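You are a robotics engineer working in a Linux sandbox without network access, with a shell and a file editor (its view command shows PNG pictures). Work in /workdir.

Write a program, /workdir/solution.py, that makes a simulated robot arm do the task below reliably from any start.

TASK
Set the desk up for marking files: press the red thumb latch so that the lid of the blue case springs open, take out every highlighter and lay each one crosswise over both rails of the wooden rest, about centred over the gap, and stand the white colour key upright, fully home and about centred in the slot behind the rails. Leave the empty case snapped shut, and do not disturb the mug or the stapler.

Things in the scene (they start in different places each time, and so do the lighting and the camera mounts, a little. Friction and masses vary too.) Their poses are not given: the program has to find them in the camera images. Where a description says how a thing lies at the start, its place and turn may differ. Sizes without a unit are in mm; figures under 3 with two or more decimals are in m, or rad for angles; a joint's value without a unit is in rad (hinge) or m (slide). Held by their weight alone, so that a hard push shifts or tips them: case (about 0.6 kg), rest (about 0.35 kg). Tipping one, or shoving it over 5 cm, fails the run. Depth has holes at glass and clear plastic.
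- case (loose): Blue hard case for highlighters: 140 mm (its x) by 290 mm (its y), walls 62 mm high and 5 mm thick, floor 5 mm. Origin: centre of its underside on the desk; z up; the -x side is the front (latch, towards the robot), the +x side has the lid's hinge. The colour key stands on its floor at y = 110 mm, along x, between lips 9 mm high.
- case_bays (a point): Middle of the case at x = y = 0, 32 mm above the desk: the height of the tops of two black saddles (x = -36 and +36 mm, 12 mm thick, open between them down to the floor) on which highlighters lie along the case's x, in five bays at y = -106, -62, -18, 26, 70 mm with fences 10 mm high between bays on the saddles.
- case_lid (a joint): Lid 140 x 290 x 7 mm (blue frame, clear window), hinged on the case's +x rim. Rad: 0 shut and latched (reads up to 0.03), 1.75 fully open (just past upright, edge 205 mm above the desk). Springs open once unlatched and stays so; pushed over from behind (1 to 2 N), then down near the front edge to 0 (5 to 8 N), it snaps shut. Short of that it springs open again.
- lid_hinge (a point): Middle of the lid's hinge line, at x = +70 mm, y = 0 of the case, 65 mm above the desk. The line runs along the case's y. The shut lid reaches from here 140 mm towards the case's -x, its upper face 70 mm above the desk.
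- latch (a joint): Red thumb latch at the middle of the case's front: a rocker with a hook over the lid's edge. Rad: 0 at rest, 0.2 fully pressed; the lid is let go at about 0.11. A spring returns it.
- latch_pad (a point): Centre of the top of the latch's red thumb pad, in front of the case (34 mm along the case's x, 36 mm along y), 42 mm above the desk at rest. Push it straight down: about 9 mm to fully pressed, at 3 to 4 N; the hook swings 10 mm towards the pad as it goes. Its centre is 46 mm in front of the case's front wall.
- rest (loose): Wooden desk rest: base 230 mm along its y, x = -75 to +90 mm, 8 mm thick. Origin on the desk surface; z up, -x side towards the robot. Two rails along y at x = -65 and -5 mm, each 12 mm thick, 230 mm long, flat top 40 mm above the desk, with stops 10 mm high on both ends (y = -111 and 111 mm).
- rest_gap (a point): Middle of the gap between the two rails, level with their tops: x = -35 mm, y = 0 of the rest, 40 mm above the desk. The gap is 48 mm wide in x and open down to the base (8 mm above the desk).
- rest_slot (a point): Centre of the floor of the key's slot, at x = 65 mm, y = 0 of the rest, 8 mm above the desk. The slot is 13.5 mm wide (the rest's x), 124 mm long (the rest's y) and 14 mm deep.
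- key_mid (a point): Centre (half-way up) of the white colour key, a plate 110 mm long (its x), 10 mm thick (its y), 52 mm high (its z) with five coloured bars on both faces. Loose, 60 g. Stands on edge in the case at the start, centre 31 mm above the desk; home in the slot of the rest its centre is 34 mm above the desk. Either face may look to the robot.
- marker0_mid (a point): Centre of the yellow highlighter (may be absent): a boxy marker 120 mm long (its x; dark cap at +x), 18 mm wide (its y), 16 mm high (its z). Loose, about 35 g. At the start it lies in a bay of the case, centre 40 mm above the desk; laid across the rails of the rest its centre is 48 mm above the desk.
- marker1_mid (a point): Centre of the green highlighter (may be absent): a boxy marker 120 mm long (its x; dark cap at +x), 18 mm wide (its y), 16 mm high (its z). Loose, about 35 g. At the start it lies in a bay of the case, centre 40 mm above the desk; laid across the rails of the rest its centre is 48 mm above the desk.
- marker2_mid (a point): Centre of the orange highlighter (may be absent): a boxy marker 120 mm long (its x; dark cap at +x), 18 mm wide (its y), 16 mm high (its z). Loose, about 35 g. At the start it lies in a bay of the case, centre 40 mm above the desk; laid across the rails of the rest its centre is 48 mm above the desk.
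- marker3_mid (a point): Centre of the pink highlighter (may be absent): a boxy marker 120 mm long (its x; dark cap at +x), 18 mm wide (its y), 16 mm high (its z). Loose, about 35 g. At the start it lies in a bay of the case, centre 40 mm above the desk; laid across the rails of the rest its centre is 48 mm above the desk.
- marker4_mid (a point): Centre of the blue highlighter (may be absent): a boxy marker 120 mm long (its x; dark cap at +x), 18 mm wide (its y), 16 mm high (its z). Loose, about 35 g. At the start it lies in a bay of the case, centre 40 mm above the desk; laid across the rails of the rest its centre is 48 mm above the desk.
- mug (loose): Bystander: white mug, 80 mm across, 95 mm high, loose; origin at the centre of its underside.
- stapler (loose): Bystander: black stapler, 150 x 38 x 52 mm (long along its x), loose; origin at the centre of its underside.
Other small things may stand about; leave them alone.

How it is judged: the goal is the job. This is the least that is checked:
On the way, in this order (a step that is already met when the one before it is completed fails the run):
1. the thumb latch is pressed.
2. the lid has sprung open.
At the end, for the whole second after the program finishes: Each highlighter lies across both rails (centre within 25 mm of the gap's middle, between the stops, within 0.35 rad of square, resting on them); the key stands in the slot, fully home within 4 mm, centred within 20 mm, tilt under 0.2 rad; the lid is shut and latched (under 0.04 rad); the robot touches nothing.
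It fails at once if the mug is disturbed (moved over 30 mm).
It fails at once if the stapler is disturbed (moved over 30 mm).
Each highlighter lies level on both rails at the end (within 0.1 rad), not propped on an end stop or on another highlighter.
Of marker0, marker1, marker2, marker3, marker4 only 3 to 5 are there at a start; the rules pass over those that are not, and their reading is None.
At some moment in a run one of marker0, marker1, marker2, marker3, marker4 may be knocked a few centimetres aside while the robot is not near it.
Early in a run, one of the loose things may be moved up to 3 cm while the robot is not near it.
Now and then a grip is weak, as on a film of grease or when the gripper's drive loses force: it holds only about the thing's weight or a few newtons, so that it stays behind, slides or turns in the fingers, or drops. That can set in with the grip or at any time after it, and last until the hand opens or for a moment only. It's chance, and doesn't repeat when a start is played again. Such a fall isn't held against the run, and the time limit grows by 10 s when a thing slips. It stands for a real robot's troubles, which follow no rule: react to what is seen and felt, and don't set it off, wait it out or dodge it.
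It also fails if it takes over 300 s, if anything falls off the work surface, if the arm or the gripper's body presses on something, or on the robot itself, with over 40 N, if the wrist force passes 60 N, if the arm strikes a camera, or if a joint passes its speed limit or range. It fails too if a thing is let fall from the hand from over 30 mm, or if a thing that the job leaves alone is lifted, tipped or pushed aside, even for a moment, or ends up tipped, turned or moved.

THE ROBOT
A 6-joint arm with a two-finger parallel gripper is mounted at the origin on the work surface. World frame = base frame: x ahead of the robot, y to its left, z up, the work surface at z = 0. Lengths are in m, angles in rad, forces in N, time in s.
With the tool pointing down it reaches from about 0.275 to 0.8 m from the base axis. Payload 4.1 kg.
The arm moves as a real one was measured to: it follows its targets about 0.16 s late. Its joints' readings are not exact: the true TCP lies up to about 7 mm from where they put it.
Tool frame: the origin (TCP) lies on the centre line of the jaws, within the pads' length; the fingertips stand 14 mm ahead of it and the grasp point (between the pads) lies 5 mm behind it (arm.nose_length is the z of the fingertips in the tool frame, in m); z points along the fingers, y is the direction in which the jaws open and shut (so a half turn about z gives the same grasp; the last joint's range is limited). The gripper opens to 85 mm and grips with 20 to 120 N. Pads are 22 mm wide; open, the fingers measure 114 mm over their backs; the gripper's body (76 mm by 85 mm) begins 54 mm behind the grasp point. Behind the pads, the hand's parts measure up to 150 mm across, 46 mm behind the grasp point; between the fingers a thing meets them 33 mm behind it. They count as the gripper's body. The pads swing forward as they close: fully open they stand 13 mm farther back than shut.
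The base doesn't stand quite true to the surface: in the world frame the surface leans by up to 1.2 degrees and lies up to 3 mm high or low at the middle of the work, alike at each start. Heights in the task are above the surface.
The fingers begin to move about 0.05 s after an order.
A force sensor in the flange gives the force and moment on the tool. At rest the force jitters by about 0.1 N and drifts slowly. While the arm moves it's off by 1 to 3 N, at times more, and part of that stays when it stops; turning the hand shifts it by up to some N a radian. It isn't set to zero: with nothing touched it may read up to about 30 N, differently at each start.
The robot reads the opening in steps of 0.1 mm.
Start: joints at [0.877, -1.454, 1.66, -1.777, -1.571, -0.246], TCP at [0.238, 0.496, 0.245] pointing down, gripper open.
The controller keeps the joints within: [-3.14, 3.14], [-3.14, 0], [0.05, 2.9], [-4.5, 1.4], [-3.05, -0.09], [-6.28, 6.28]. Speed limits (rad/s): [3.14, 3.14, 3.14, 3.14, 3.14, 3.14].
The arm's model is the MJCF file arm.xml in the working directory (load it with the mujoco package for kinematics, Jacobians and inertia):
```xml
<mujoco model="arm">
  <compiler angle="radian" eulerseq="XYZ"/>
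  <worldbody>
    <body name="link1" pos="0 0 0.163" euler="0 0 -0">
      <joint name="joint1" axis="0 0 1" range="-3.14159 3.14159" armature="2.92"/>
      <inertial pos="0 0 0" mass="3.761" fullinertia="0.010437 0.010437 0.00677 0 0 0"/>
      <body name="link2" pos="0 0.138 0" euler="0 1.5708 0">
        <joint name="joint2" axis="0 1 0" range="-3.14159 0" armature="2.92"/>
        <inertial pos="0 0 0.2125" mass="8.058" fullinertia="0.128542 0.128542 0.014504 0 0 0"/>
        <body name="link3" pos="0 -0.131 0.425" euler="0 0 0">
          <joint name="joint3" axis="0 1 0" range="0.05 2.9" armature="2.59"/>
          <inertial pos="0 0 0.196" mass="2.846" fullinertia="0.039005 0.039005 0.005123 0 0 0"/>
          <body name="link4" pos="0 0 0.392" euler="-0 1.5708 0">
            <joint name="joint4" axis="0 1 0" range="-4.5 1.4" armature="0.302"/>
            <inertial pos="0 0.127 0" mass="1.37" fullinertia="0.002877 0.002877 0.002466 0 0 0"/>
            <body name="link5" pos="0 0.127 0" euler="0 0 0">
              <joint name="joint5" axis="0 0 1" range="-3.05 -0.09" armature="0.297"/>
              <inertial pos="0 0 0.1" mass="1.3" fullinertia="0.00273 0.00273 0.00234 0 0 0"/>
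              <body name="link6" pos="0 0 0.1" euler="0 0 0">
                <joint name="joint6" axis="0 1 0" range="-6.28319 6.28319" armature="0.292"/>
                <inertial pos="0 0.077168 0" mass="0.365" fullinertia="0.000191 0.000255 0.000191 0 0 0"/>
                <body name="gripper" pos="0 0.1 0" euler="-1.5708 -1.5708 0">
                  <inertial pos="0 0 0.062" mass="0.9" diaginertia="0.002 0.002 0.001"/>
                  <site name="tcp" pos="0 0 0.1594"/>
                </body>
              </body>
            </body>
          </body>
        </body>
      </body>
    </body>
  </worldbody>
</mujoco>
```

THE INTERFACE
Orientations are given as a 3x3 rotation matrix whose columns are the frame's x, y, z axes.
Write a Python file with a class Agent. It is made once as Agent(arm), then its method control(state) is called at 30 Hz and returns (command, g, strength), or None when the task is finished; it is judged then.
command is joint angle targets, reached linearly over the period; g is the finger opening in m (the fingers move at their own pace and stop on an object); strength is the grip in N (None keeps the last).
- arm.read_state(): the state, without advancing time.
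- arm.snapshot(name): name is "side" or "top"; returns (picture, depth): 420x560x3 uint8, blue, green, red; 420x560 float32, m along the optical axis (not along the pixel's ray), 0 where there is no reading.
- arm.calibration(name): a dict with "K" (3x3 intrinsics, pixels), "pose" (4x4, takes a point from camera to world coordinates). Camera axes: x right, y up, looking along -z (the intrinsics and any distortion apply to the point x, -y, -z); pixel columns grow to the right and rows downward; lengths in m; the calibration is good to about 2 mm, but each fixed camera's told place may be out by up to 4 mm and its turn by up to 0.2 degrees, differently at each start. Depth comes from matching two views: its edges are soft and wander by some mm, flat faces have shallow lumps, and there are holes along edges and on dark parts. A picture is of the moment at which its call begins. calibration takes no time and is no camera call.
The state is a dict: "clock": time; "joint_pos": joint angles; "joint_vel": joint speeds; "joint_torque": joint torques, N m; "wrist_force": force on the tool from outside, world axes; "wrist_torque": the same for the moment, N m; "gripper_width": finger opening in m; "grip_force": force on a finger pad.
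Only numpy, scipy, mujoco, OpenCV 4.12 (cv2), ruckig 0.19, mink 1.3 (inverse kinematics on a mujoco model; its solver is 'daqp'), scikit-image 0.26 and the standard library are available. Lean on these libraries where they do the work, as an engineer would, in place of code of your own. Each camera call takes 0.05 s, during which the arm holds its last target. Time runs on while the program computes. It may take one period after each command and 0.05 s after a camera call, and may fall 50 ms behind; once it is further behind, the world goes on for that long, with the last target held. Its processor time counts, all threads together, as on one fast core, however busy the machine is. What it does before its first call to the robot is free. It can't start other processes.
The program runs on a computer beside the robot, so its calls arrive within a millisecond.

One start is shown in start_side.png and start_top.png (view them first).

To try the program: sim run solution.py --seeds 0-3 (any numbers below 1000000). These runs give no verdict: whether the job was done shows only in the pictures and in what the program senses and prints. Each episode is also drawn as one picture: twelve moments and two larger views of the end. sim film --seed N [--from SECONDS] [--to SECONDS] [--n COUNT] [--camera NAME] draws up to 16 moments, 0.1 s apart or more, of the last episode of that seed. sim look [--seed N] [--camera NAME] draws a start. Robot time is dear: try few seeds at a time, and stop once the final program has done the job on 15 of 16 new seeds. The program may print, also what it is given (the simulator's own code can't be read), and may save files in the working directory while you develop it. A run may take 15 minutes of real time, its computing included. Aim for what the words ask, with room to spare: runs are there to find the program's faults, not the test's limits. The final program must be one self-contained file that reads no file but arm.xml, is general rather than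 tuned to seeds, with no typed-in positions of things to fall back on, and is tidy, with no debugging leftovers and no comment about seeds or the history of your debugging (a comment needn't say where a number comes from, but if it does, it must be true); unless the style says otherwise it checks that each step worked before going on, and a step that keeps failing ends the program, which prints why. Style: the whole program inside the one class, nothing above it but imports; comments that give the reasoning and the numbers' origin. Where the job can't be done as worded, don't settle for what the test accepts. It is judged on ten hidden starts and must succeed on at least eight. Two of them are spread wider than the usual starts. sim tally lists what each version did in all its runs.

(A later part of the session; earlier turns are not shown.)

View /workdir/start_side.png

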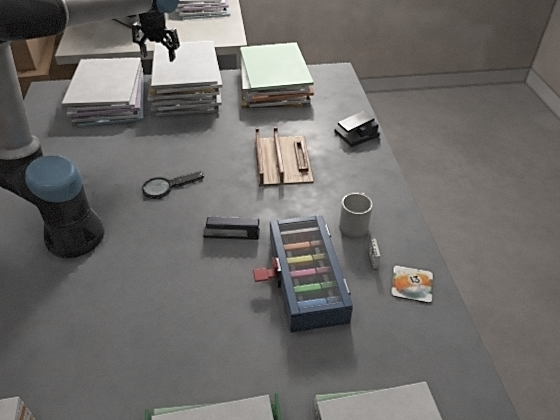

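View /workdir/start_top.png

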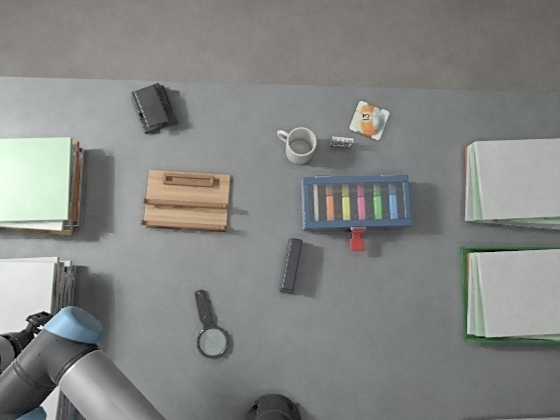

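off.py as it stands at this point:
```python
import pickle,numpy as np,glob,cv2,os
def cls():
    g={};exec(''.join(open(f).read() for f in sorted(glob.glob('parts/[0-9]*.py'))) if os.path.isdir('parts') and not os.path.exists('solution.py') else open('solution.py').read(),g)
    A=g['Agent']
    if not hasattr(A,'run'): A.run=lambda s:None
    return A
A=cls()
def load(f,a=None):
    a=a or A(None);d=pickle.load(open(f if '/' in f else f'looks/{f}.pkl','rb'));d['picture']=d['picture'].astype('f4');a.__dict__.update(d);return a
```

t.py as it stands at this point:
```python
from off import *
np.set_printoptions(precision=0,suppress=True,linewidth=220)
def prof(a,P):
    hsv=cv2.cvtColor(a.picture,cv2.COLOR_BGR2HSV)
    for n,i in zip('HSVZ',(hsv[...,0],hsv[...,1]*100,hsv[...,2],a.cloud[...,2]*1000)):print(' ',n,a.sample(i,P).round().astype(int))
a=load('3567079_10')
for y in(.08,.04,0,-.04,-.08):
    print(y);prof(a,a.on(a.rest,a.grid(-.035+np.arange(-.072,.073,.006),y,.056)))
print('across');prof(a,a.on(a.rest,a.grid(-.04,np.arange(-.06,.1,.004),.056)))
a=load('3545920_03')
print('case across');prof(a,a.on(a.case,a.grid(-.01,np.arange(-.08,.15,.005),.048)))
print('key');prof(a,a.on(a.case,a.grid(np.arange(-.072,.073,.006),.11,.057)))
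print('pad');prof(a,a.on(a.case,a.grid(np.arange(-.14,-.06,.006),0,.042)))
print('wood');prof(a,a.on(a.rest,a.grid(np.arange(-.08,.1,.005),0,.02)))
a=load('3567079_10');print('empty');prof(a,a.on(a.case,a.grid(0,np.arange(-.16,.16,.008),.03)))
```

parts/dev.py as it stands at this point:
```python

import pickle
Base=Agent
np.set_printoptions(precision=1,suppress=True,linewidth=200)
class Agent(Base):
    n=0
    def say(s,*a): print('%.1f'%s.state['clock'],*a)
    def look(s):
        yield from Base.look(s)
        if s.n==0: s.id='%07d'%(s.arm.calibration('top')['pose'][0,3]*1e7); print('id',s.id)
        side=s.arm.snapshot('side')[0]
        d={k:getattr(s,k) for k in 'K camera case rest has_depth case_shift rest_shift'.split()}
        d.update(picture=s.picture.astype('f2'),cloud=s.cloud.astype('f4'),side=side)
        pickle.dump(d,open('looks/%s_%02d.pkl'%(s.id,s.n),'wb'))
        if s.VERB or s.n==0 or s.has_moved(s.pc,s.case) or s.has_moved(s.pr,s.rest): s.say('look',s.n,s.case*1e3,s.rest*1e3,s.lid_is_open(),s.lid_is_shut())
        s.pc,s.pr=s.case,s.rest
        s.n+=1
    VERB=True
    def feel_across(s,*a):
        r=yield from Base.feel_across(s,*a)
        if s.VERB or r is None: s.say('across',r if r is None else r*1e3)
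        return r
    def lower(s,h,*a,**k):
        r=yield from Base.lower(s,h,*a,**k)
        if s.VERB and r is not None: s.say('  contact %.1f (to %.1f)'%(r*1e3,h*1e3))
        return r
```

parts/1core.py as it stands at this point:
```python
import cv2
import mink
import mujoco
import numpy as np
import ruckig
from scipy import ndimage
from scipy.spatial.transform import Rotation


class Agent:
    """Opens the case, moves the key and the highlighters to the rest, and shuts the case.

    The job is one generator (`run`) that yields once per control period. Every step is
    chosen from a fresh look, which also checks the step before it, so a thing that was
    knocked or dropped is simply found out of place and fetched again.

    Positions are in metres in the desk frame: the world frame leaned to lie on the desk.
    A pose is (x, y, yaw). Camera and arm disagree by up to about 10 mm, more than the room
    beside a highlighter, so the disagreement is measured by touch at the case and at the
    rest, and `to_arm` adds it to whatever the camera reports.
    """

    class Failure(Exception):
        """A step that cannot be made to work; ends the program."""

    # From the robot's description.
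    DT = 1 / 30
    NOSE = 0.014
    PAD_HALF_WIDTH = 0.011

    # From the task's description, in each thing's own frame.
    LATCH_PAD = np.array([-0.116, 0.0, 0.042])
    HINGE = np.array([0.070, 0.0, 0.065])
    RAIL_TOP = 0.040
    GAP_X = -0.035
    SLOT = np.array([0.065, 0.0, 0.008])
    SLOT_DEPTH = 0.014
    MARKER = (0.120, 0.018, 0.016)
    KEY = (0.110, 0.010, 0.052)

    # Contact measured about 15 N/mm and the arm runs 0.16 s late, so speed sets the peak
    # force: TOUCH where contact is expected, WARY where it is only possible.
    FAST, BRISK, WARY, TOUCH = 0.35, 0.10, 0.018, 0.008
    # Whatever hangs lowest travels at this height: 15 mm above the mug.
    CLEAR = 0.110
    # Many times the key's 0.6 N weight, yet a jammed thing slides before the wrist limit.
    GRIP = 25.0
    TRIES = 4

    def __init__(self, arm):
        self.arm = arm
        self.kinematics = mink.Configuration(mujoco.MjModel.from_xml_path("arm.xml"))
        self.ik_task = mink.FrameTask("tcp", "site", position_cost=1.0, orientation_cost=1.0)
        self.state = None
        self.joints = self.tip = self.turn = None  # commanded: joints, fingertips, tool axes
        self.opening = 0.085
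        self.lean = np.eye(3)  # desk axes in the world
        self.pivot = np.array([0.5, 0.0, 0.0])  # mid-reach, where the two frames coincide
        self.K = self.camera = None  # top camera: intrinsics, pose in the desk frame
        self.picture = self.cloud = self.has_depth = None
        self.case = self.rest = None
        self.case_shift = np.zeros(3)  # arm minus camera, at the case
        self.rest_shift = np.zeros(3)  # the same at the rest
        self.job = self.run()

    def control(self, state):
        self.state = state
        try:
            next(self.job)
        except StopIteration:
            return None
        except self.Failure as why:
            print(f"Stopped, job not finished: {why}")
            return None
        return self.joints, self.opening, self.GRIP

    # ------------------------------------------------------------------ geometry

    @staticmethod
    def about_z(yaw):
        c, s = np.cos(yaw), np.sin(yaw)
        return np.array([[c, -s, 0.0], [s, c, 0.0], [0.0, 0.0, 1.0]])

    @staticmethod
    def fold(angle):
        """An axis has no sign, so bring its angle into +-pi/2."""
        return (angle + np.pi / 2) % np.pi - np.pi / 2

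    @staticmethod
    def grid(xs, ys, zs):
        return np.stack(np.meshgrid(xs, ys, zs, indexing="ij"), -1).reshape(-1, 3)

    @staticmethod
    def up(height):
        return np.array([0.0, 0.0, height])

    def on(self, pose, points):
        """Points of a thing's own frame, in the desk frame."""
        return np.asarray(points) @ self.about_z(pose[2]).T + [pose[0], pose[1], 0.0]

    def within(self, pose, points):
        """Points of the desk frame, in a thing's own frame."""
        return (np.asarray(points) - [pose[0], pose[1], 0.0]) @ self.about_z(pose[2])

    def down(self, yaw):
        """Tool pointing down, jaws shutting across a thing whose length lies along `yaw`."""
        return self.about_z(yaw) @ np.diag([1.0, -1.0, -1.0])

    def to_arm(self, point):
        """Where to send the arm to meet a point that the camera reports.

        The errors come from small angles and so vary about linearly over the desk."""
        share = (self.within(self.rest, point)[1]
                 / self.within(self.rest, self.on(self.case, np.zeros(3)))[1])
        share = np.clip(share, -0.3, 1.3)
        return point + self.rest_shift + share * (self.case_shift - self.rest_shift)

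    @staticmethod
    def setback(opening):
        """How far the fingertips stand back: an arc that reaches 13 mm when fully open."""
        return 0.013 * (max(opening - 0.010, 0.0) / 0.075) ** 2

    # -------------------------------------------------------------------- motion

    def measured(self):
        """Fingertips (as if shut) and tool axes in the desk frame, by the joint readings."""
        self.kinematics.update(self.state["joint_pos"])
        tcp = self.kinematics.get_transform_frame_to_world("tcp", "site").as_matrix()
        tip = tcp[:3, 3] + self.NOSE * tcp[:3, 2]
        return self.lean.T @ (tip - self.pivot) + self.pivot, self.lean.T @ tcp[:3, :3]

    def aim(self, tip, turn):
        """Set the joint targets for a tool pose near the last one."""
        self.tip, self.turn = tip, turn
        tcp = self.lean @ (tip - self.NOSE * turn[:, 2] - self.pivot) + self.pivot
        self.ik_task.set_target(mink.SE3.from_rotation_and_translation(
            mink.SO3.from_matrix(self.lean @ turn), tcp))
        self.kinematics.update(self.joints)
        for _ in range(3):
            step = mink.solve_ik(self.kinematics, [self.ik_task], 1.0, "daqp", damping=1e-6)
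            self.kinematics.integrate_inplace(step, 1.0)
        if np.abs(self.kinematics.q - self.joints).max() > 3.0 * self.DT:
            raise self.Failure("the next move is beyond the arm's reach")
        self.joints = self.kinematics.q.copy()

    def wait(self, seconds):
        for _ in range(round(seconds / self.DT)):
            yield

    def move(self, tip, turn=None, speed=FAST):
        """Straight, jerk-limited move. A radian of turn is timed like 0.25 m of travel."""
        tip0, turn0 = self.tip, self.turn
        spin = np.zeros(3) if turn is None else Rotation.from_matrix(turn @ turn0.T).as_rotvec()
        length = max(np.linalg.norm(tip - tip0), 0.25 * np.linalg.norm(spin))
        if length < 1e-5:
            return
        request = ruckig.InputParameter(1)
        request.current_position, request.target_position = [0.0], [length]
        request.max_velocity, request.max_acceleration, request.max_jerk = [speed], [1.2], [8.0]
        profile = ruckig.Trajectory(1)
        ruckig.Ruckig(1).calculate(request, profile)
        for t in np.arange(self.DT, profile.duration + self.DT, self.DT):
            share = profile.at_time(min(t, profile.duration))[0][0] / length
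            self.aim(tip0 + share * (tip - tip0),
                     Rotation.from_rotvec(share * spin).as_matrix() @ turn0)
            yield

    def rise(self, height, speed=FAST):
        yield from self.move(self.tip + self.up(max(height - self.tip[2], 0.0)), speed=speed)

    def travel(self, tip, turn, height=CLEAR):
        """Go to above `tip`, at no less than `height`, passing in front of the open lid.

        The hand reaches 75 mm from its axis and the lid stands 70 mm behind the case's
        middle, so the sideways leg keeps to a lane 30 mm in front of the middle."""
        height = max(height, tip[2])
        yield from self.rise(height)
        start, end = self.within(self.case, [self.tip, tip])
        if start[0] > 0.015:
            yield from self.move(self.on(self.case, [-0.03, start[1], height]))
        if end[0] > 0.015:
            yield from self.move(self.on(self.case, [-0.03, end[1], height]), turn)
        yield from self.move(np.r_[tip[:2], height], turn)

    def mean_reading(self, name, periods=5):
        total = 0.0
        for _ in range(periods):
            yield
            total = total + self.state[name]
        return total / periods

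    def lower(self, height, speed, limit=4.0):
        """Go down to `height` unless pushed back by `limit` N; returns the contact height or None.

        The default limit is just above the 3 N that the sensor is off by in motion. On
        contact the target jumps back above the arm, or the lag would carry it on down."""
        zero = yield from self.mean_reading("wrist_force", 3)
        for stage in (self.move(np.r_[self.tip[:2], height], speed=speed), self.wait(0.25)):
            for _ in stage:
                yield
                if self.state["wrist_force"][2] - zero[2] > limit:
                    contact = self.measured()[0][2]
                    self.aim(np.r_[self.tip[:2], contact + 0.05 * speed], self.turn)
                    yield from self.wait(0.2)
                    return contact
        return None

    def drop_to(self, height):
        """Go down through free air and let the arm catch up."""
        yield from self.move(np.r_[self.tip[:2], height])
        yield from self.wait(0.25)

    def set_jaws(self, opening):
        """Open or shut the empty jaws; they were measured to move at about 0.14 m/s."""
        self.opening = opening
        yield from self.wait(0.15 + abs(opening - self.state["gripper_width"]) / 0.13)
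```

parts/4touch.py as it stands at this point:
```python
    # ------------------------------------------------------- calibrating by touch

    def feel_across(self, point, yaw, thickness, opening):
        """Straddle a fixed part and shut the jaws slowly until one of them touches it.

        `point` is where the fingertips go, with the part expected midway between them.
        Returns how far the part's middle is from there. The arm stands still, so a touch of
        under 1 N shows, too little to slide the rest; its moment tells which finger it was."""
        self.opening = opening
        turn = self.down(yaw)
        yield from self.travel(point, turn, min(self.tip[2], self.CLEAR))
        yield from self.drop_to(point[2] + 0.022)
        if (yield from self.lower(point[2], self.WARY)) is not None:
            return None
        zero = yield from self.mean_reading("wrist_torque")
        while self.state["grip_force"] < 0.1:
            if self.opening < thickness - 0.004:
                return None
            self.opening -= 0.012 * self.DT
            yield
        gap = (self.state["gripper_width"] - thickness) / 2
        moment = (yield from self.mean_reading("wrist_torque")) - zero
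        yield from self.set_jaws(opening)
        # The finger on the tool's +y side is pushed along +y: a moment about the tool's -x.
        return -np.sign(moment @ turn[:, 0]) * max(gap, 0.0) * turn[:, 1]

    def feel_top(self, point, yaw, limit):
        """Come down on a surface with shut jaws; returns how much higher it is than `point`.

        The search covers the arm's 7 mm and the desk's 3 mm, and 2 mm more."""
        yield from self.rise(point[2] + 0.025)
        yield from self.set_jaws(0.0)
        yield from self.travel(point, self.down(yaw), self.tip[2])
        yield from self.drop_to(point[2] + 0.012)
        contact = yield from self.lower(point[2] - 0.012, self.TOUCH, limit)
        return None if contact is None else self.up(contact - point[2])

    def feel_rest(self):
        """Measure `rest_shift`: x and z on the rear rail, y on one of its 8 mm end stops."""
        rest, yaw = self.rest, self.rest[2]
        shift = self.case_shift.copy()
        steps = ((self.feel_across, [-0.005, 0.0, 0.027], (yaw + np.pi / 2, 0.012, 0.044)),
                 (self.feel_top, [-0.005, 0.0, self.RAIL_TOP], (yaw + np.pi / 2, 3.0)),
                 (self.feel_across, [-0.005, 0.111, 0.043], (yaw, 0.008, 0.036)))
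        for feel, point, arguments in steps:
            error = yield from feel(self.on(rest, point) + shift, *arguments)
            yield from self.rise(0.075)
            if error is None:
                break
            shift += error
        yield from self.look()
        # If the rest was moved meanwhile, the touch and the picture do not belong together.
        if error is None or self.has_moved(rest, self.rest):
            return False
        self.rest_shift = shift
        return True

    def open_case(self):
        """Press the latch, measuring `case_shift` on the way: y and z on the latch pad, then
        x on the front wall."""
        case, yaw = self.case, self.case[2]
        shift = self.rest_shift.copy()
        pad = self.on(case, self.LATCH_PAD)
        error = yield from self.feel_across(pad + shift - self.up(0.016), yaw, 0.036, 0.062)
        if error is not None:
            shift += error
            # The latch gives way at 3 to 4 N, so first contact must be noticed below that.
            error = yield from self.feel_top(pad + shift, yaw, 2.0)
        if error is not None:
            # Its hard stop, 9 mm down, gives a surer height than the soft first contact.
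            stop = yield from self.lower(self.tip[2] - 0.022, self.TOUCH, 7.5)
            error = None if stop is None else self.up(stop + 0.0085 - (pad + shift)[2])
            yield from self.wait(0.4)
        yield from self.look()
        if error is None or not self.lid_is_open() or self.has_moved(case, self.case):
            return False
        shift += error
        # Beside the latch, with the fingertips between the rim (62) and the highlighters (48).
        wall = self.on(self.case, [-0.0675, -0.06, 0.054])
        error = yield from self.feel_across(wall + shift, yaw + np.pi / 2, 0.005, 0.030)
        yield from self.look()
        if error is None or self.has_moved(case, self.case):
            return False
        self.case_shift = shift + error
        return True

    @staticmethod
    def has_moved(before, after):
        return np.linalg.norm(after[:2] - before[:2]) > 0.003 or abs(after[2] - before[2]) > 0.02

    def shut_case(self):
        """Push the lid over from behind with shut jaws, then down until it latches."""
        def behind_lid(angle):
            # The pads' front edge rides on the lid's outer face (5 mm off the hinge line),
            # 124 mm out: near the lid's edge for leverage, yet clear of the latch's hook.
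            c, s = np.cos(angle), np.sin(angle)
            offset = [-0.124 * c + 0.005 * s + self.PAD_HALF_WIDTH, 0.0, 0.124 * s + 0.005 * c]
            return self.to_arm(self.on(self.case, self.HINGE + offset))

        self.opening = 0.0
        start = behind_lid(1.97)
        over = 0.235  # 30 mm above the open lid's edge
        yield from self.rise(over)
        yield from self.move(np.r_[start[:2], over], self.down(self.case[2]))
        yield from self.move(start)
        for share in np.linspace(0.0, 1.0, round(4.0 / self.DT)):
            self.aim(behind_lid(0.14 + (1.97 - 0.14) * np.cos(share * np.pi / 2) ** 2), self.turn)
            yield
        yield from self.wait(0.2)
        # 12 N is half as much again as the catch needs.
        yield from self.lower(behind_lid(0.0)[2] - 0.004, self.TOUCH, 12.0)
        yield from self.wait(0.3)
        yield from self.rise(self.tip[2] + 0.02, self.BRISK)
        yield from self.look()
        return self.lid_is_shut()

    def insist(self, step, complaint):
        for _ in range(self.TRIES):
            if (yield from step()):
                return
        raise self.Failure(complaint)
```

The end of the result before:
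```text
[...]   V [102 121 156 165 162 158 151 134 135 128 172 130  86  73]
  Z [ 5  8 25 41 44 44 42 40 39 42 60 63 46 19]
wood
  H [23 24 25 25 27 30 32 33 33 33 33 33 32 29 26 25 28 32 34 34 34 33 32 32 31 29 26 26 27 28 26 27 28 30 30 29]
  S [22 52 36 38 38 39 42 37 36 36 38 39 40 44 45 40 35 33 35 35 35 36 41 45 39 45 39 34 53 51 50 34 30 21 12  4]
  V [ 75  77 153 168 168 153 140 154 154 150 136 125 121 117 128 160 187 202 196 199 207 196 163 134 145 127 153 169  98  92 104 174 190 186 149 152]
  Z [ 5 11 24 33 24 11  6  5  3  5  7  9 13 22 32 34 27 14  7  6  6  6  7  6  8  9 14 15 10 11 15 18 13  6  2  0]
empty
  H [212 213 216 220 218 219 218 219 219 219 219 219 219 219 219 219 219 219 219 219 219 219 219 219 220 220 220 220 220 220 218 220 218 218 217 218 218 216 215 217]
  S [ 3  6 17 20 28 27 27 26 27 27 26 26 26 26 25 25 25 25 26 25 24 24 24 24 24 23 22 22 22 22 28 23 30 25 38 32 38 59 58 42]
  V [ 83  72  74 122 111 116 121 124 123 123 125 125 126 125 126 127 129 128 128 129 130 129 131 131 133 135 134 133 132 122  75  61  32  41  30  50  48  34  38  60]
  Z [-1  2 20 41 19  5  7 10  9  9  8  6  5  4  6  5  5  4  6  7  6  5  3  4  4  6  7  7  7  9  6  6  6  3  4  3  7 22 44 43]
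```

```bash
cd /workdir; cat > parts/3items.py <<'E'
    # ------------------------------------------------ seeing highlighters and key

    def search_area(self):
        """Pixels where a highlighter or the key can be: in the case, or wherever the picture
        has changed since the lid was shut. That rules out colourful and white clutter."""
        x, y, z = np.moveaxis(self.within(self.case, self.cloud), -1, 0)
        inside = (np.abs(x) < 0.066) & (np.abs(y) < 0.141)
        lid = (x > 0.058) & (x < 0.11) & (np.abs(y) < 0.155) & (z > 0.058)
        changed = np.abs(self.picture - self.before).max(2) > 20
        return (inside | ndimage.binary_closing(changed)) & ~lid & self.in_reach()

    def in_case(self, point):
        x, y, _ = self.within(self.case, point)
        return abs(x) < 0.06 and abs(y) < 0.135

    def stripe_score(self, image, centres, yaws, length, width):
        """How far stripes at all these centres and yaws stand out from their brighter flank."""
        local = self.grid(np.linspace(-0.45, 0.45, 10) * length,
                          [-width / 2 - 0.005, -width / 3, 0.0, width / 3, width / 2 + 0.005], 0.0)
        turned = np.array([local @ self.about_z(yaw).T for yaw in yaws])
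        lines = self.sample(image, centres[:, None, None] + turned)
        lines = lines.reshape(len(centres), len(yaws), 10, 5).mean(2)
        return lines[..., 1:4].mean(2) - lines[..., [0, 4]].max(2)

    def best_stripe(self, image, length, width):
        """Score, centre and yaw of the best bright stripe of this size: coarse, then fine."""
        smooth = cv2.blur(image, (3, 3)).ravel()
        centres = self.cloud.reshape(-1, 3)[np.argpartition(-smooth, 400)[:400]]
        yaws = np.linspace(-np.pi / 2, np.pi / 2, 24, endpoint=False)
        for _ in range(2):
            scores = self.stripe_score(image, centres, yaws, length, width)
            i, j = np.unravel_index(scores.argmax(), scores.shape)
            centre, yaw = centres[i], yaws[j]
            nearby = self.grid(np.linspace(-0.008, 0.008, 9), np.linspace(-0.003, 0.003, 13), 0.0)
            centres = centre + nearby @ self.about_z(yaw).T
            yaws = yaw + np.linspace(-0.1, 0.1, 21)
        return scores.max(), centre, yaw

    def ridge(self, centre, yaw, length):
        """A stripe's centre, slid along its line of sight to the height that depth gives it,
        and its direction in space. Depth lumps of 3 mm fake slopes of up to about 0.1."""
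        steps = np.linspace(-0.36, 0.36, 15) * length
        points = centre + self.grid(steps, [-0.003, 0.0, 0.003], 0.0) @ self.about_z(yaw).T
        heights = self.sample(self.cloud[..., 2], points).reshape(-1, 3).max(1)
        sight = points[1::3] - self.camera[:3, 3]
        slope, height = np.polyfit(steps, heights, 1)
        heights = height + (slope if abs(slope) > 0.11 else 0.0) * steps
        line = self.camera[:3, 3] + sight * ((heights - self.camera[2, 3]) / sight[:, 2])[:, None]
        return line.mean(0), (line[-1] - line[0]) / np.linalg.norm(line[-1] - line[0])

    def thing(self, top, axis, size):
        """A box: middle of its upper face, axes (length first), yaw, and size as it lies."""
        yaw = np.arctan2(axis[1], axis[0])
        if abs(yaw) > np.pi / 2:
            axis, yaw = -axis, self.fold(yaw)
        across = self.about_z(yaw)[:, 1]
        return SimpleNamespace(top=top, axes=np.c_[axis, across, np.cross(axis, across)],
                               yaw=yaw, size=size)

    def find_marker(self, colour, area):
        """The highlighter of this colour, or None."""
        hue, saturation, value = cv2.split(cv2.cvtColor(self.picture, cv2.COLOR_BGR2HSV))
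        wanted, spread = self.HUES[colour]
        off_hue = np.abs((hue - wanted + 180) % 360 - 180)
        match = np.clip(2 - off_hue / spread, 0, 1) * area
        chroma = saturation * value
        # The barrel is the bright 80 mm; its chroma is 75 to 115 and the blue case's about 35.
        score, centre, yaw = self.best_stripe(match * np.maximum(chroma - 35, 0), 0.080, 0.018)
        if score < 10:
            return None
        centre, axis = self.ridge(centre, yaw, 0.080)
        # The dark cap has the same hue and height: the whole is the 120 mm that has both.
        steps = np.arange(-0.1, 0.1001, 0.002)
        line = centre + steps[:, None] * axis
        belongs = (self.sample(match * np.minimum(chroma / 35, 1), line)
                   * (self.sample(self.cloud[..., 2], line) > line[:, 2] - 0.012))
        cover = ndimage.uniform_filter1d(belongs, 61, mode="constant") * (np.abs(steps) < 0.03)
        centre = centre + steps[cover >= cover.max() - 0.01].mean() * axis
        centre, axis = self.ridge(centre, yaw, self.MARKER[0])
        # Soft depth reads a highlighter's top about 2 mm low.
        return self.thing(centre + self.up(0.002), axis, self.MARKER)

    def find_markers(self):
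        """The highlighters in sight, by colour. A colour counts once it is seen in the case."""
        area = self.search_area()
        found = {colour: self.find_marker(colour, area) for colour in self.HUES}
        self.colours |= {c for c, marker in found.items() if marker and self.in_case(marker.top)}
        return {c: marker for c, marker in found.items() if marker and c in self.colours}

    def find_key(self):
        """The key, standing or fallen, or None."""
        darkest, brightest = self.picture.min(2), self.picture.max(2)
        white = np.maximum(darkest - 1.5 * (brightest - darkest) - 90, 0) * self.search_area()
        score, centre, yaw = self.best_stripe(white * (self.cloud[..., 2] > 0.02), 0.110, 0.010)
        if score < 10:
            return None
        centre, axis = self.ridge(centre, yaw, self.KEY[0])
        return self.thing(centre + self.up(0.007), axis, self.KEY)

E
python - <<'E'
import re
s=open('parts/1core.py').read()
s=s.replace("import cv2\n","from types import SimpleNamespace\n\nimport cv2\n",1)
s=s.replace("""    KEY = (0.110, 0.010, 0.052)
""","""    KEY = (0.110, 0.010, 0.052)

    # Highlighter hues in degrees, read from the pictures, and the spread allowed about them:
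    # narrow where the wood (25 to 33), the latch (1) or the case (212 to 220) comes close.
    HUES = {"yellow": (58, 10), "green": (110, 22), "orange": (22, 6), "pink": (336, 10),
            "blue": (209, 7)}
""")
s=s.replace("""        self.case = self.rest = None
""","""        self.before = None  # the last picture taken with the lid still shut
        self.colours = set()  # the highlighters there are
        self.case = self.rest = None
""")
open('parts/1core.py','w').write(s)
E
cat > t.py <<'E'
from off import *
import time
np.set_printoptions(precision=1,suppress=True,linewidth=220)
for id,b,ns in(('3545920',1,(2,3,6,8)),('3567079',2,(3,4,7,10))):
  for n in ns:
    a=load(f'{id}_{n:02d}');a.before=load(f'{id}_{b:02d}').picture;ar=a.search_area();print(id,n)
    o=a.best_stripe;sc=[]
    def bs(*x):r=o(*x);sc.append(r[0]);return r
    a.best_stripe=bs;t=time.time()
    for c in list(a.HUES)+['key']:
        m=a.find_marker(c,ar) if c!='key' else a.find_key()
        if not m:print('  ',c,sc[-1]);continue
        P=a.case if a.in_case(m.top) else a.rest
        print('  ',c,'%.0f'%sc[-1],a.within(P,m.top)*1e3,'%.3f %.2f'%(m.yaw-P[2],m.axes[2,0]))
    print(time.time()-t)
E
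python t.py
```

```text
3545920 2
   yellow 41 [-2.6 25.7 48.6] -0.001 0.00
   green 0.02147515
   orange 57 [  2.4 -62.7  47.6] 0.009 0.00
   pink 38 [ 1.9 70.  48.5] -0.001 0.00
   blue 47 [ -1.  -19.1  47. ] 0.009 0.00
   key 84 [ -1.  108.3  55.5] -0.001 0.00
0.670088529586792
3545920 3
   yellow 41 [-1.6 25.7 48.2] -0.001 0.00
   green 0.020383403
   orange 57 [  3.4 -62.6  48. ] 0.009 0.00
   pink 38 [ 0.2 71.4 48. ] 0.009 0.00
   blue 47 [ -1.1 -19.   47.4] 0.009 0.00
   key 85 [ -1.1 108.5  56.7] -0.001 0.00
0.4999399185180664
3545920 6
   yellow 40 [-35.3  39.   56.9] 0.020 0.00
   green 0.0
   orange 57 [  2.4 -62.6  47.9] 0.009 0.00
   pink 44 [-37.7  79.1  57.4] 0.020 0.00
   blue 48 [ -0.8 -18.8  46.9] -0.001 0.00
   key 82 [63.8  4.2 59.1] 1.580 -0.00
0.4285163879394531
3545920 8
   yellow 39 [-36.2  39.3  56.8] 0.019 0.00
   green 0.0
   orange 47 [-35.2 -39.9  55.3] 0.039 0.00
   pink 44 [-37.6  79.5  57. ] 0.019 0.00
   blue 40 [-35.5   0.6  55.7] 0.029 0.00
   key 84 [63.7  2.4 59.7] 1.579 -0.00
0.45218324661254883
3567079 3
   yellow 44 [  -0.5 -105.    51.3] 0.003 0.00
   green 27 [  0.7 -18.7  49. ] 0.003 0.00
   orange 60 [ -1.9 -60.6  47.5] 0.003 0.00
   pink 45 [ 2.  27.1 47.7] 0.003 0.00
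   blue 43 [-2.4 68.5 49.8] 0.013 0.00
   key 134 [ -3.1 113.1  56.4] -0.007 0.00
0.36728477478027344
3567079 4
   yellow 44 [  -0.2 -104.9   51.3] -0.006 0.00
   green 27 [  0.9 -18.4  49.2] 0.004 0.00
   orange 60 [ -1.6 -60.6  48. ] -0.006 0.00
   pink 45 [ 0.3 27.6 47.3] 0.004 0.00
   blue 43 [ 2.7 68.9 49.5] 0.014 0.00
   key 134 [ -2.9 113.7  55.8] -0.006 0.00
0.3758096694946289
3567079 7
   yellow 44 [   1.5 -105.    51.3] 0.003 0.00
   green 26 [  0.7 -18.7  49. ] 0.003 0.00
   orange 59 [ -0.9 -60.9  48. ] -0.007 0.00
   pink 47 [-30.9  39.8  55.3] 0.000 0.00
   blue 26 [-37.1  82.1  54.6] 0.070 0.00
   key 64 [64.7  0.6 60.8] 1.591 0.00
0.36859130859375
3567079 10
   yellow 48 [-35.8 -79.6  57. ] -0.002 0.00
   green 29 [-34.2   1.4  57.9] 0.008 0.00
   orange 47 [-31.9 -39.1  56.2] 0.008 0.00
   pink 46 [-30.6  40.   55.3] -0.012 0.00
   blue 27 [-37.7  78.   54.2] -0.052 0.00
   key 64 [65.6 -0.7 58.8] 1.589 0.00
0.3758833408355713
```

```bash
cd /workdir; cat > parts/5handle.py <<'E'
    # ------------------------------------------------------------ choosing a grip

    def obstacles(self, target, others):
        """Points on the tops of everything a finger could land on near `target`.

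        Depth misses thin walls, so known things are modelled; depth supplies the rest."""
        def face(x, y, z, length, width):
            return self.grid(x + np.linspace(-0.5, 0.5, int(length / 0.003) + 2) * length,
                             y + np.linspace(-0.5, 0.5, int(width / 0.003) + 2) * width, z)

        case = [face(-0.085, 0, 0.075, 0.03, 0.05), face(*self.LATCH_PAD, 0.034, 0.036)]
        rest = [face(0.065, 0, 0.022, 0.028, 0.138)]
        for side in (-1, 1):
            case += [face(side * 0.0675, 0, 0.062, 0.005, 0.29),  # long wall
                     face(0, side * 0.1425, 0.062, 0.14, 0.005),  # end wall
                     face(side * 0.036, -0.02, 0.042, 0.012, 0.24)]  # saddle with fences
            rail = self.GAP_X + side * 0.03
            rest += [face(rail, 0, self.RAIL_TOP, 0.012, 0.23)]
            rest += [face(rail, end, 0.05, 0.012, 0.008) for end in (-0.111, 0.111)]
        modelled = [self.on(self.case, np.vstack(case)), self.on(self.rest, np.vstack(rest))]
        tops = [t.top + face(0, 0, 0, *t.size[:2]) @ t.axes.T for t in [target, *others]]
        seen = self.cloud[self.in_reach() & (self.cloud[..., 2] > 0.014)]
        explained = KDTree(np.vstack(modelled + tops)[:, :2]).query(seen[:, :2])[0] < 0.015
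        points = np.vstack(modelled + tops[1:] + [seen[~explained]])
        return points[np.linalg.norm(points[:, :2] - target.top[:2], axis=1) < 0.12]

    def floor_under(self, point):
        """Height of the case's floor, the rest's base or the desk at a point."""
        x, y, _ = self.within(self.rest, point)
        if -0.095 < x < 0.11 and abs(y) < 0.135:
            return 0.008
        return 0.005 if self.in_case(point) else 0.0

    def choose_grip(self, thing, others, depths):
        """Fingertip position and jaw opening that leave the most room round the fingers.

        Room beyond 6 mm is worth nothing; then a deep, central grip wins. Grips that have
        already failed count against their neighbours, so that a retry differs."""
        flat = self.about_z(thing.yaw)
        points = (self.obstacles(thing, others) - thing.top) @ flat
        lowest = self.floor_under(thing.top) + 0.003 - thing.top[2]
        slope = thing.axes[2, 0]
        best = (-np.inf,)
        for along, depth, gap, aside in product(np.arange(-0.036, 0.0361, 0.006), depths,
                                                (0.007, 0.005, 0.003), (0.0, -0.002, 0.002)):
            half = thing.size[1] / 2 + gap
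            z = max(slope * along - depth, lowest)
            x, y, above = (points[points[:, 2] > z - 0.002] - [along, aside, z]).T
            # A finger is taken to taper from 14.5 mm (114 over the backs, 85 between) to 8.
            back = half + np.interp(above, [0.015, 0.035], [0.008, 0.0145])
            room = np.maximum(np.abs(x) - self.PAD_HALF_WIDTH, np.abs(y) - back).min(initial=1.0)
            tip = thing.top + flat @ [along, aside, z - self.setback(thing.size[1])]
            score = (min(room, gap - abs(aside), 0.006) - 0.06 * abs(along) - 0.1 * abs(aside)
                     + 0.25 * depth
                     - 0.004 * sum(np.linalg.norm(tip - old) < 0.008 for old in self.failed_grips))
            if score > best[0]:
                best = (score, tip, 2 * half)
        return best[1:]

    # ------------------------------------------------------------ moving the things

    def holding(self):
        """The thinnest thing is 10 mm; with nothing between them the jaws shut fully."""
        return self.state["gripper_width"] > 0.005

    def pick(self, thing, tip, turn, opening):
        """Grip a thing and lift it clear. Returns how it sits in the hand (its centre and
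        axes in the tool's frame), or None if it did not come along."""
        self.opening = opening
        target = self.to_arm(tip)
        yield from self.travel(target + self.up(0.05), turn)
        # Slow from above the rim, the rails or the thing itself, whichever is in the way.
        highest = max(thing.top[2] + 0.01, 0.066 if self.floor_under(tip) else 0.03)
        yield from self.drop_to(highest + target[2] - tip[2])
        contact = yield from self.touch_down(target[2], 0.0, self.WARY)
        if contact is None or contact < target[2] + 0.004:
            if contact is not None:
                yield from self.rise(contact + 0.002 + self.setback(opening), self.BRISK)
            yield from self.set_jaws(0.0)
            yield from self.wait(0.2)
            if self.holding() and self.state["grip_force"] > 0.5 * self.GRIP:
                yield from self.rise(self.tip[2] + 0.02, self.BRISK)
                yield from self.wait(0.2)
                if self.holding():
                    centre = turn.T @ (thing.top - thing.axes[:, 2] * thing.size[2] / 2 - tip)
                    return centre * [1, 0, 1], turn.T @ thing.axes  # the jaws centre it in y
            yield from self.set_jaws(opening)
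        else:
            self.failed_grips.append(tip)
        print("The grip did not hold; looking again.")
        yield from self.rise(highest, self.BRISK)
        return None

    def pick_from_above(self, thing, others, depths):
        tip, opening = self.choose_grip(thing, others, depths)
        return (yield from self.pick(thing, tip, self.down(thing.yaw), opening))

    def hand_pose(self, hold, centre, axes):
        """The tool pose that gives the held thing this centre and axes in the rest's frame."""
        turn = self.about_z(self.rest[2]) @ axes @ hold[1].T
        return self.to_arm(self.on(self.rest, centre)) - turn @ hold[0], turn

    def touch_down(self, expected, beyond, speed):
        """Go down to `beyond` below the expected height. The force sensor can jump in
        motion, so a contact that comes early is believed only if it comes again."""
        contact = yield from self.lower(expected - beyond, speed)
        if contact is not None and contact > expected + 0.003:
            contact = yield from self.lower(expected - beyond, speed)
        return contact

    def let_go(self, gap=0.004):
        """Open a little, back out along the fingers and point the tool down again."""
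        yield from self.set_jaws(min(self.state["gripper_width"] + 2 * gap, 0.085))
        yield from self.wait(0.1)
        yield from self.move(self.tip - 0.035 * self.turn[:, 2], speed=self.BRISK)
        if self.turn[2, 2] > -0.95:
            yield from self.rise(0.16)
            yield from self.move(self.tip, self.down(np.arctan2(self.turn[0, 1], -self.turn[1, 1])))

    def lay_on_rails(self, hold, size, x, y):
        """Lay the held thing across the rails, feeling for them before letting go."""
        tip, turn = self.hand_pose(hold, [x, y, self.RAIL_TOP + size[2] / 2], np.eye(3))
        yield from self.travel(tip, turn, self.CLEAR + abs(hold[1][2, 0]) * size[0] / 2)
        if not self.holding():
            print("It slipped out on the way; looking for it.")
            return
        yield from self.drop_to(tip[2] + 0.022)
        yield from self.lower(tip[2] + 0.005, self.WARY)
        yield from self.touch_down(tip[2], 0.008, self.TOUCH)
        yield from self.let_go()

    def lies_well(self, marker):
        """Across both rails, with margins on the task's 25 mm, 0.35 rad and the stops at 107."""
        x, y, z = self.within(self.rest, marker.top)
        skew = abs(self.fold(marker.yaw - self.rest[2]))
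        return (abs(x - self.GAP_X) < 0.014 and skew < 0.22 and abs(y) + 0.04 * skew < 0.096
                and abs(z - 0.056) < 0.0065 and abs(marker.axes[2, 0]) < 0.1)

    def free_place(self, others):
        """Where along the rails the next highlighter goes: the evenly spaced place farthest
        from the case, so nothing is carried over those laid, or failing that the widest gap."""
        ends = [self.within(self.rest, m.top + np.outer(np.linspace(-0.06, 0.06, 13), m.axes[:, 0]))
                for m in others]
        taken = np.array([y for line in ends for x, y, _ in line if abs(x - self.GAP_X) < 0.07])
        count = len(self.colours)
        even = np.linspace(-1, 1, count) * min(0.028 * (count - 1), 0.080)
        even *= np.sign(self.within(self.rest, self.on(self.case, np.zeros(3)))[1])
        places = np.r_[even, np.arange(-0.086, 0.0861, 0.002)]
        # 34 mm between centres leaves a finger room to open.
        room = np.abs(places[:, None] - taken).min(1, initial=0.034)
        return places[np.argmax(room)]

    def move_marker(self, marker, others):
        hold = yield from self.pick_from_above(marker, others, (0.014, 0.009))
        if hold:
            yield from self.lay_on_rails(hold, self.MARKER, self.GAP_X, self.free_place(others))

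    def put_in_slot(self, hold, axes, height):
        """Lower the held key, `height` tall as held, into the slot and let go.

        The slot leaves 3.5 mm of play, so steps of 2.5 mm cannot skip it. The key is in when
        it goes down as far as expected or, if it has slid in the fingers, clearly farther
        than where it lands on the slot's 14 mm wall."""
        tip, turn = self.hand_pose(hold, self.SLOT + self.up(height / 2), axes)
        yield from self.travel(tip, turn, self.CLEAR + tip[2] - self.SLOT[2])
        across = self.about_z(self.rest[2])[:, 0]
        start = tip[2] + self.SLOT_DEPTH + 0.010
        yield from self.drop_to(start + 0.015)
        yield from self.lower(start, self.WARY)
        offsets, landings = [0.0025 * n for n in (0, 1, -1, 2, -2, 3, -3)], {}
        for _ in range(len(offsets) + 1):
            if not self.holding():
                print("The key slipped out; looking for it.")
                return False
            if not offsets:
                break
            offset = offsets.pop(0)
            yield from self.move(np.r_[(tip + offset * across)[:2], self.tip[2]])
            contact = yield from self.touch_down(tip[2], 0.008, 1.5 * self.TOUCH)
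            landings[offset] = tip[2] if contact is None else contact
            highest, deepest = max(landings.values()), min(landings, key=landings.get)
            if landings[offset] < max(tip[2] + 0.007, highest - 0.009):
                yield from self.let_go(0.006)
                return True
            if landings[deepest] < highest - 0.009:
                offsets.insert(0, deepest)
            yield from self.rise(contact + self.SLOT_DEPTH + 0.003, self.BRISK)
        print("The key did not find the slot; setting it down to grip it afresh.")
        yield from self.move(np.r_[tip[:2], self.tip[2]])
        yield from self.touch_down(tip[2], 0.008, self.TOUCH)
        yield from self.let_go(0.006)
        return False

    def key_is_home(self):
        """Press lightly on the key: that seats it, and tells its height better than depth can."""
        top = self.to_arm(self.on(self.rest, self.SLOT + self.up(self.KEY[2])))
        yield from self.rise(top[2] + 0.025)
        yield from self.set_jaws(0.0)
        yield from self.travel(top, self.down(self.rest[2] + self.slot_turn(self.turn)), self.tip[2])
        yield from self.drop_to(top[2] + self.SLOT_DEPTH + 0.004)
        contact = yield from self.touch_down(top[2], 0.005, 1.5 * self.TOUCH)
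        return contact is not None and abs(contact - top[2]) < 0.003

    def slot_turn(self, turn):
        """The quarter turn from the rest's x that lines the tool up with the slot. The positive
        one is preferred, as the rail was felt with it; the other spares a long swing."""
        return -np.pi / 2 if np.arctan2(turn[1, 0], turn[0, 0]) - self.rest[2] < -1.0 else np.pi / 2

    def move_key(self, key, others):
        """One step towards the key standing in the slot; True once it is felt to be home."""
        hold = yield from self.pick_from_above(key, others, (0.022, 0.014))
        if not hold:
            return False
        axes = self.about_z(self.slot_turn(self.turn))
        return ((yield from self.put_in_slot(hold, axes, self.KEY[2]))
                and (yield from self.key_is_home()))

    def stands_in_slot(self, key):
        x, y, _ = self.within(self.rest, key.top) - self.SLOT
        return (key.size == self.KEY and abs(x) < 0.008 and abs(y) < 0.014
                and abs(self.fold(key.yaw - self.rest[2] - np.pi / 2)) < 0.1)

    # -------------------------------------------------------------------- the job

    def empty_case(self):
        """Move things until a fresh look shows every one in its place. The key goes first,
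        while the touch measurement of the rest is fresh and the rails are free."""
        tries = Counter()
        while True:
            key = self.find_key()
            markers = self.find_markers(count=key is not None and key.size == self.KEY)
            astray = [c for c, marker in markers.items() if not self.lies_well(marker)]
            missing = sorted(self.colours - set(markers)) + ["key"] * (key is None)
            if key and not (self.key_home and self.stands_in_slot(key)):
                name = "key"
            elif astray:
                # The highest first, in case it lies on another.
                name = max(astray, key=lambda c: markers[c].top[2])
            elif missing:
                name = "missing " + " and ".join(missing)
            else:
                return
            tries[name] += 1
            if tries[name] > self.TRIES + 2:
                raise self.Failure(f"no success after {tries[name] - 1} tries: {name}")
            if name == "key":
                self.key_home = yield from self.move_key(key, list(markers.values()))
            elif astray:
                marker = markers.pop(name)
                yield from self.move_marker(marker, [*markers.values(), *filter(None, [key])])
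            yield from self.look()

    def run(self):
        self.joints = self.state["joint_pos"].copy()
        self.tip, self.turn = self.measured()
        yield from self.look()
        yield from self.insist(self.feel_rest, "the rest was not felt where it was seen")
        self.before = self.picture
        yield from self.insist(self.open_case, "the case did not open, or was not felt where seen")
        yield from self.empty_case()
        yield from self.insist(self.shut_case, "the lid does not stay shut")
        # A highlighter may have been knocked aside while the lid was being shut.
        yield from self.empty_case()
        print(f"Done: key home, {len(self.colours)} highlighters on the rails, case shut.")
E
python - <<'E'
def sub(f,*prs):
    s=open('parts/'+f).read()
    for a,b in zip(prs[::2],prs[1::2]):
        assert a in s,a
        s=s.replace(a,b)
    open('parts/'+f,'w').write(s)
sub('1core.py',"from types","from collections import Counter\nfrom itertools import product\nfrom types",
"from scipy.spatial.t","from scipy.spatial import KDTree\nfrom scipy.spatial.t",
"        self.job = self.run()","        self.failed_grips = []\n        self.key_home = False\n        self.job = self.run()",
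"""        if start[0] > 0.015:""","""        passes_lid = (min(start[1], end[1]) < 0.25 and max(start[1], end[1]) > -0.25
                      and abs(start[1] - end[1]) > 0.03)
        if passes_lid and start[0] > 0.015:""","if end[0] > 0.015","if passes_lid and end[0] > 0.015",
"def lower(self, height, speed, limit=4.0):","def lower(self, height, speed, limit=4.0, drift=0.0):",
"""        for stage in (self.move(np.r_[self.tip[:2], height], speed=speed), self.wait(0.25)):""",
"""        descent = self.move(np.r_[self.tip[:2], height] + drift, speed=speed)
        for stage in (descent, self.wait(0.25)):""")
sub('3items.py',"""        # The barrel is the bright 80 mm; its chroma is 75 to 115 and the blue case's about 35.
        score, centre, yaw = self.best_stripe(match * np.maximum(chroma - 35, 0), 0.080, 0.018)
""","""        # The barrel is the bright 80 mm. Its chroma is 75 to 115 in full light; 35 is taken off
        # where the background has the same hue (wood for orange, the case for blue).
        x, y, _ = np.moveaxis(self.within(self.case, self.cloud), -1, 0)
        alike = {"orange": True, "blue": (np.abs(x) < 0.11) & (np.abs(y) < 0.16)}.get(colour, False)
        vivid = match * np.maximum(chroma - np.where(alike, 35, 15), 0)
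        score, centre, yaw = self.best_stripe(vivid, 0.080, 0.018)
""",
'''    def find_markers(self):
        """The highlighters in sight, by colour. A colour counts once it is seen in the case."""''',
'''    def find_markers(self, count):
        """The highlighters in sight, by colour. With `count`, those seen in the case are added
        to the ones there are; it is off while a fallen key shows its coloured bars."""''',
"""        self.colours |= {c for c, marker in found.items() if marker and self.in_case(marker.top)}""",
"""        if count:
            self.colours |= {c for c, m in found.items() if m and self.in_case(m.top)}""",
"""(np.abs(y) < 0.141)
""","""(np.abs(y) < 0.141)
""",
"""        changed = np.abs""","""        if self.lid_is_shut():
            lid = (np.abs(x) < 0.08) & (np.abs(y) < 0.155)
        changed = np.abs""")
sub('4touch.py',"""            # Its hard stop, 9 mm down, gives a surer height than the soft first contact.
            stop = yield from self.lower(self.tip[2] - 0.022, self.TOUCH, 7.5)
""","""            # Its hard stop, 9 mm down, gives a surer height than the soft first contact. The
            # pad rocks outwards as it sinks; the fingers follow, or they would drag the case.
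            stop = yield from self.lower(self.tip[2] - 0.022, self.TOUCH, 7.5,
                                         drift=-0.007 * self.about_z(yaw)[:, 0])
""",
"""        # 12 N is half as much again as the catch needs.
        yield from self.lower(behind_lid(0.0)[2] - 0.004, self.TOUCH, 12.0)
""","""        # The catch needs up to 8 N at the very edge, and more with the pads rubbing on the lid.
        shut = behind_lid(-0.03)
        yield from self.lower(shut[2], self.TOUCH, 22.0, drift=(shut - self.tip) * [1, 1, 0])
""")
E
cat >> parts/dev.py <<'E'
    log=[]
    def control(s,st):
        r=Base.control(s,st)
        s.log.append(np.r_[st['clock'],s.measured()[0]*1e3,s.tip[2]*1e3,st['wrist_force'],s.opening*1e3,st['gripper_width']*1e3,st['grip_force']])
        if r is None or len(s.log)%150==0: np.save('looks/%s_log.npy'%getattr(s,'id','x'),np.array(s.log))
        return r
    def rel(s,m):
        P,n=(s.case,'case') if s.in_case(m.top) else (s.rest,'rest')
        return '%s%s %.2f/%.2f'%(n,(s.within(P,m.top)*1e3).round().astype(int).tolist(),s.fold(m.yaw-P[2]),m.axes[2,0])
    def find_markers(s,count):
        s.last=Base.find_markers(s,count); s.all=dict(s.last); return s.last
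    def find_key(s):
        s.k=Base.find_key(s); return s.k
    def pick(s,t,tip,turn,o):
        s.say('pick@%d'%(s.n-1),[c for c,m in s.all.items() if m is t] or t.size,s.rel(t),(tip-t.top)@s.about_z(t.yaw)*1e3,'%.0f'%(o*1e3))
        return (yield from Base.pick(s,t,tip,turn,o))
    def touch_down(s,e,b,v):
        r=yield from Base.touch_down(s,e,b,v)
        if (r is None and b>0) or (r is not None and abs(r-e)>.004): s.say('  touch_down',r and round((r-e)*1e3,1),b)
        return r
    def run(s):
        try: yield from Base.run(s)
        finally:
            print('shifts',s.rest_shift*1e3,s.case_shift*1e3,'looks',s.n)
            print('END',{c:s.rel(m) for c,m in s.all.items()},s.k and s.rel(s.k))
E
cat > b.sh <<'E'
cat parts/[0-9]*.py > solution.py; cat solution.py parts/dev.py > dev.py
E
cat > lg.py <<'E'
import numpy as np,sys
np.set_printoptions(precision=1,suppress=True,linewidth=200,threshold=10**6)
L=np.load(f'looks/{sys.argv[1]}_log.npy');L=L[(L[:,0]>=float(sys.argv[2]))&(L[:,0]<=float(sys.argv[3]))][::int((sys.argv+[1])[4])];L[:,5:8]-=L[0,5:8];print(L)
E
sh b.sh; sim run dev.py --seeds 4,6
```

```text
seed 4: ran (219.62 s, 4.18 s of it while the program computed)
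  peaks (forces smoothed over 0.04 s; joint_speed as a share of its limit): {'wrist_N': 25.38, 'joint_speed': 0.56}
  printed:
    id 3567079
    2.8 look 0 [ 566.7  299.8 -169.2] [ 546.8 -147.9 -132.3] False True
    10.3 across [-0.1  0.  -0. ]
    14.1   contact 41.5 (to 28.0)
    20.3 across [-0.9 -7.   0. ]
    23.5 look 1 [ 566.4  299.8 -169.2] [ 565.1 -156.6 -120.3] False True
    31.1 across [-0.1  0.  -0. ]
    34.8   contact 41.6 (to 28.0)
    41.0 across [-0.8 -7.   0. ]
    44.1 look 2 [ 566.4  299.8 -169.2] [ 565.4 -156.6 -109.3] False True
    51.0 across [ 0.2  1.1 -0. ]
    55.1   contact 42.7 (to 31.6)
    56.8   contact 34.2 (to 21.1)
    60.2 look 3 [ 566.7  299.2 -172.2] [ 565.4 -156.3 -109.3] True False
    66.7 across [ 1.9 -0.3  0. ]
    69.6 look 4 [ 566.4  299.2 -173.2] [ 565.7 -156.3 -109.3] True False
    69.6 pick@4 (0.11, 0.01, 0.052) case[-2, 114, 56] 0.01/0.00 [  0.   0. -22.] 20
    84.8   contact 37.2 (to 31.6)
    89.0   contact 61.9 (to 56.6)
    92.1 look 5 [ 568.2  304.3 -152.2] [ 566.3 -156.6 -107.3] True False
    92.1 pick@5 ['yellow'] case[-2, -105, 51] -0.01/0.00 [  0.    0.  -14.1] 32
    104.0   contact 46.7 (to 35.6)
    104.5   contact 46.7 (to 35.6)
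    108.2 look 6 [ 568.2  304.6 -150.2] [ 566.6 -156.6 -104.3] True False
    108.2 pick@6 ['blue'] case[-2, 70, 49] 0.01/0.00 [  0.    0.  -14.1] 32
    121.5   contact 43.9 (to 35.5)
    125.3 look 7 [ 568.2  304.6 -150.2] [ 566.6 -156.6 -101.3] True False
    125.3 pick@7 ['green'] case[0, -17, 49] -0.00/0.00 [  0.    0.  -14.1] 32
    137.9   contact 43.7 (to 35.4)
    141.6 look 8 [ 568.2  304.6 -150.2] [ 566.9 -156.9  -98.3] True False
    141.6 pick@8 ['orange'] case[-2, -60, 48] 0.01/0.00 [  0.    0.  -14.1] 32
    154.0   contact 43.4 (to 35.4)
    157.6 look 9 [ 568.8  305.8 -148.2] [ 566.6 -156.6 -101.3] True False
    157.6 pick@9 ['orange'] rest[-48, 39, 50] 0.02/0.32 [  6.    0.  -12.2] 28
    167.1   contact 49.8 (to 49.0)
    167.7   contact 49.7 (to 36.0)
    168.3   contact 49.6 (to 36.0)
    168.3   touch_down 5.6 0.008
    173.0 look 10 [ 568.5  305.8 -148.2] [ 566.6 -156.9  -97.3] True False
    173.0 pick@10 ['orange'] rest[-14, 41, 56] -0.03/0.00 [-18.    0.  -14.1] 32
    183.1   contact 43.1 (to 35.4)
    186.5 look 11 [ 568.5  305.8 -148.2] [ 566.6 -156.6  -99.3] True False
    186.5 pick@11 ['pink'] case[2, 27, 49] 0.01/0.00 [  0.    0.  -14.1] 32
    200.2   touch_down None 0.008
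    203.8 look 12 [ 568.8  306.1 -146.2] [ 566.3 -156.9  -99.3] True False
    214.3   contact 70.2 (to 67.0)
    218.0 look 13 [ 569.1  306.7 -146.2] [ 566.6 -156.6  -99.3] False True
    Done: key home, 5 highlighters on the rails, case shut.
    shifts [-0.9 -7.   1.6] [ 1.2 -6.3  0.7] looks 14
    END {'yellow': 'rest[-36, -79, 57] -0.02/0.00', 'green': 'rest[-33, 0, 57] -0.01/0.00', 'orange': 'rest[-35, 41, 55] 0.01/0.00', 'pink': 'rest[-36, 81, 54] 0.02/0.00', 'blue': 'rest[-34, -39, 56] -0.00/0.00'} rest[64, 4, 60] -1.55/0.00
seed 6: ran (165.32 s, 3.27 s of it while the program computed)
  peaks (forces smoothed over 0.04 s; joint_speed as a share of its limit): {'wrist_N': 27.14, 'joint_speed': 0.56}
  printed:
    id 3931821
    2.9 look 0 [513.8 220.8 -50.8] [ 538.8 -201.9  -70.5] False True
    11.1 across [-0.7  0.  -0. ]
    14.9   contact 41.0 (to 28.0)
    21.6 across [-0.3 -4.5  0. ]
    25.2 look 1 [513.8 221.1 -50.8] [ 539.7 -201.6  -70.5] False True
    31.9 across [ 0.   0.7 -0. ]
    36.4   contact 38.9 (to 31.0)
    37.6   contact 34.3 (to 17.3)
    40.6 look 2 [515.6 221.1 -49.8] [ 539.7 -201.6  -70.5] True False
    47.0 across [ 2.7 -0.1  0. ]
    49.9 look 3 [515.6 220.8 -50.8] [ 539.7 -201.6  -70.5] True False
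    49.9 pick@3 (0.11, 0.01, 0.052) case[1, 113, 57] -0.01/0.00 [  0.   0. -22.] 20
    64.6   contact 37.2 (to 31.0)
    68.8   contact 61.2 (to 56.0)
    72.7 look 4 [515.6 225.3 -44.8] [ 540.6 -201.9  -64.5] True False
    72.7 pick@4 ['yellow'] case[-2, -17, 48] 0.00/0.00 [  0.    0.  -14.1] 32
    84.3   contact 45.2 (to 34.9)
    88.1 look 5 [515.9 225.6 -41.8] [ 540.6 -202.2  -62.5] True False
    88.1 pick@5 ['green'] case[-2, -105, 48] -0.01/0.00 [  0.    0.  -14.1] 32
    99.7   contact 42.3 (to 34.8)
    103.3 look 6 [515.9 225.6 -41.8] [ 540.6 -201.9  -64.5] True False
    103.3 pick@6 ['blue'] case[-5, 27, 48] -0.02/0.00 [  0.    0.  -14.1] 32
    115.3   contact 41.8 (to 34.8)
    119.0 look 7 [515.9 225.6 -41.8] [ 540.6 -201.9  -62.5] True False
    119.0 pick@7 ['orange'] case[-1, 71, 48] -0.01/0.00 [  0.    0.  -14.1] 32
    131.2   contact 41.6 (to 34.8)
    134.8 look 8 [515.9 225.6 -41.8] [ 540.6 -201.9  -62.5] True False
    134.8 pick@8 ['pink'] case[2, -62, 47] -0.01/0.00 [  0.    0.  -14.1] 32
    146.4   contact 41.4 (to 34.8)
    149.8 look 9 [515.9 225.6 -42.8] [ 540.3 -201.9  -61.5] True False
    160.2   contact 70.8 (to 67.1)
    163.6 look 10 [516.2 225.6 -45.8] [ 540.3 -201.9  -61.5] False True
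    Done: key home, 5 highlighters on the rails, case shut.
    shifts [-1.  -4.4  1. ] [ 1.8 -3.9  0.8] looks 11
    END {'yellow': 'rest[-36, -79, 57] -0.01/0.00', 'green': 'rest[-33, -39, 56] 0.03/0.00', 'orange': 'rest[-32, 41, 55] 0.03/0.00', 'pink': 'rest[-35, 80, 55] 0.00/0.00', 'blue': 'rest[-32, 1, 55] 0.03/0.00'} rest[64, -1, 60] -1.54/-0.00
seed 4 drawn, picture: /workdir/pics/film_14_4.png
seed 6 drawn, picture: /workdir/pics/film_14_6.png
2 run
```

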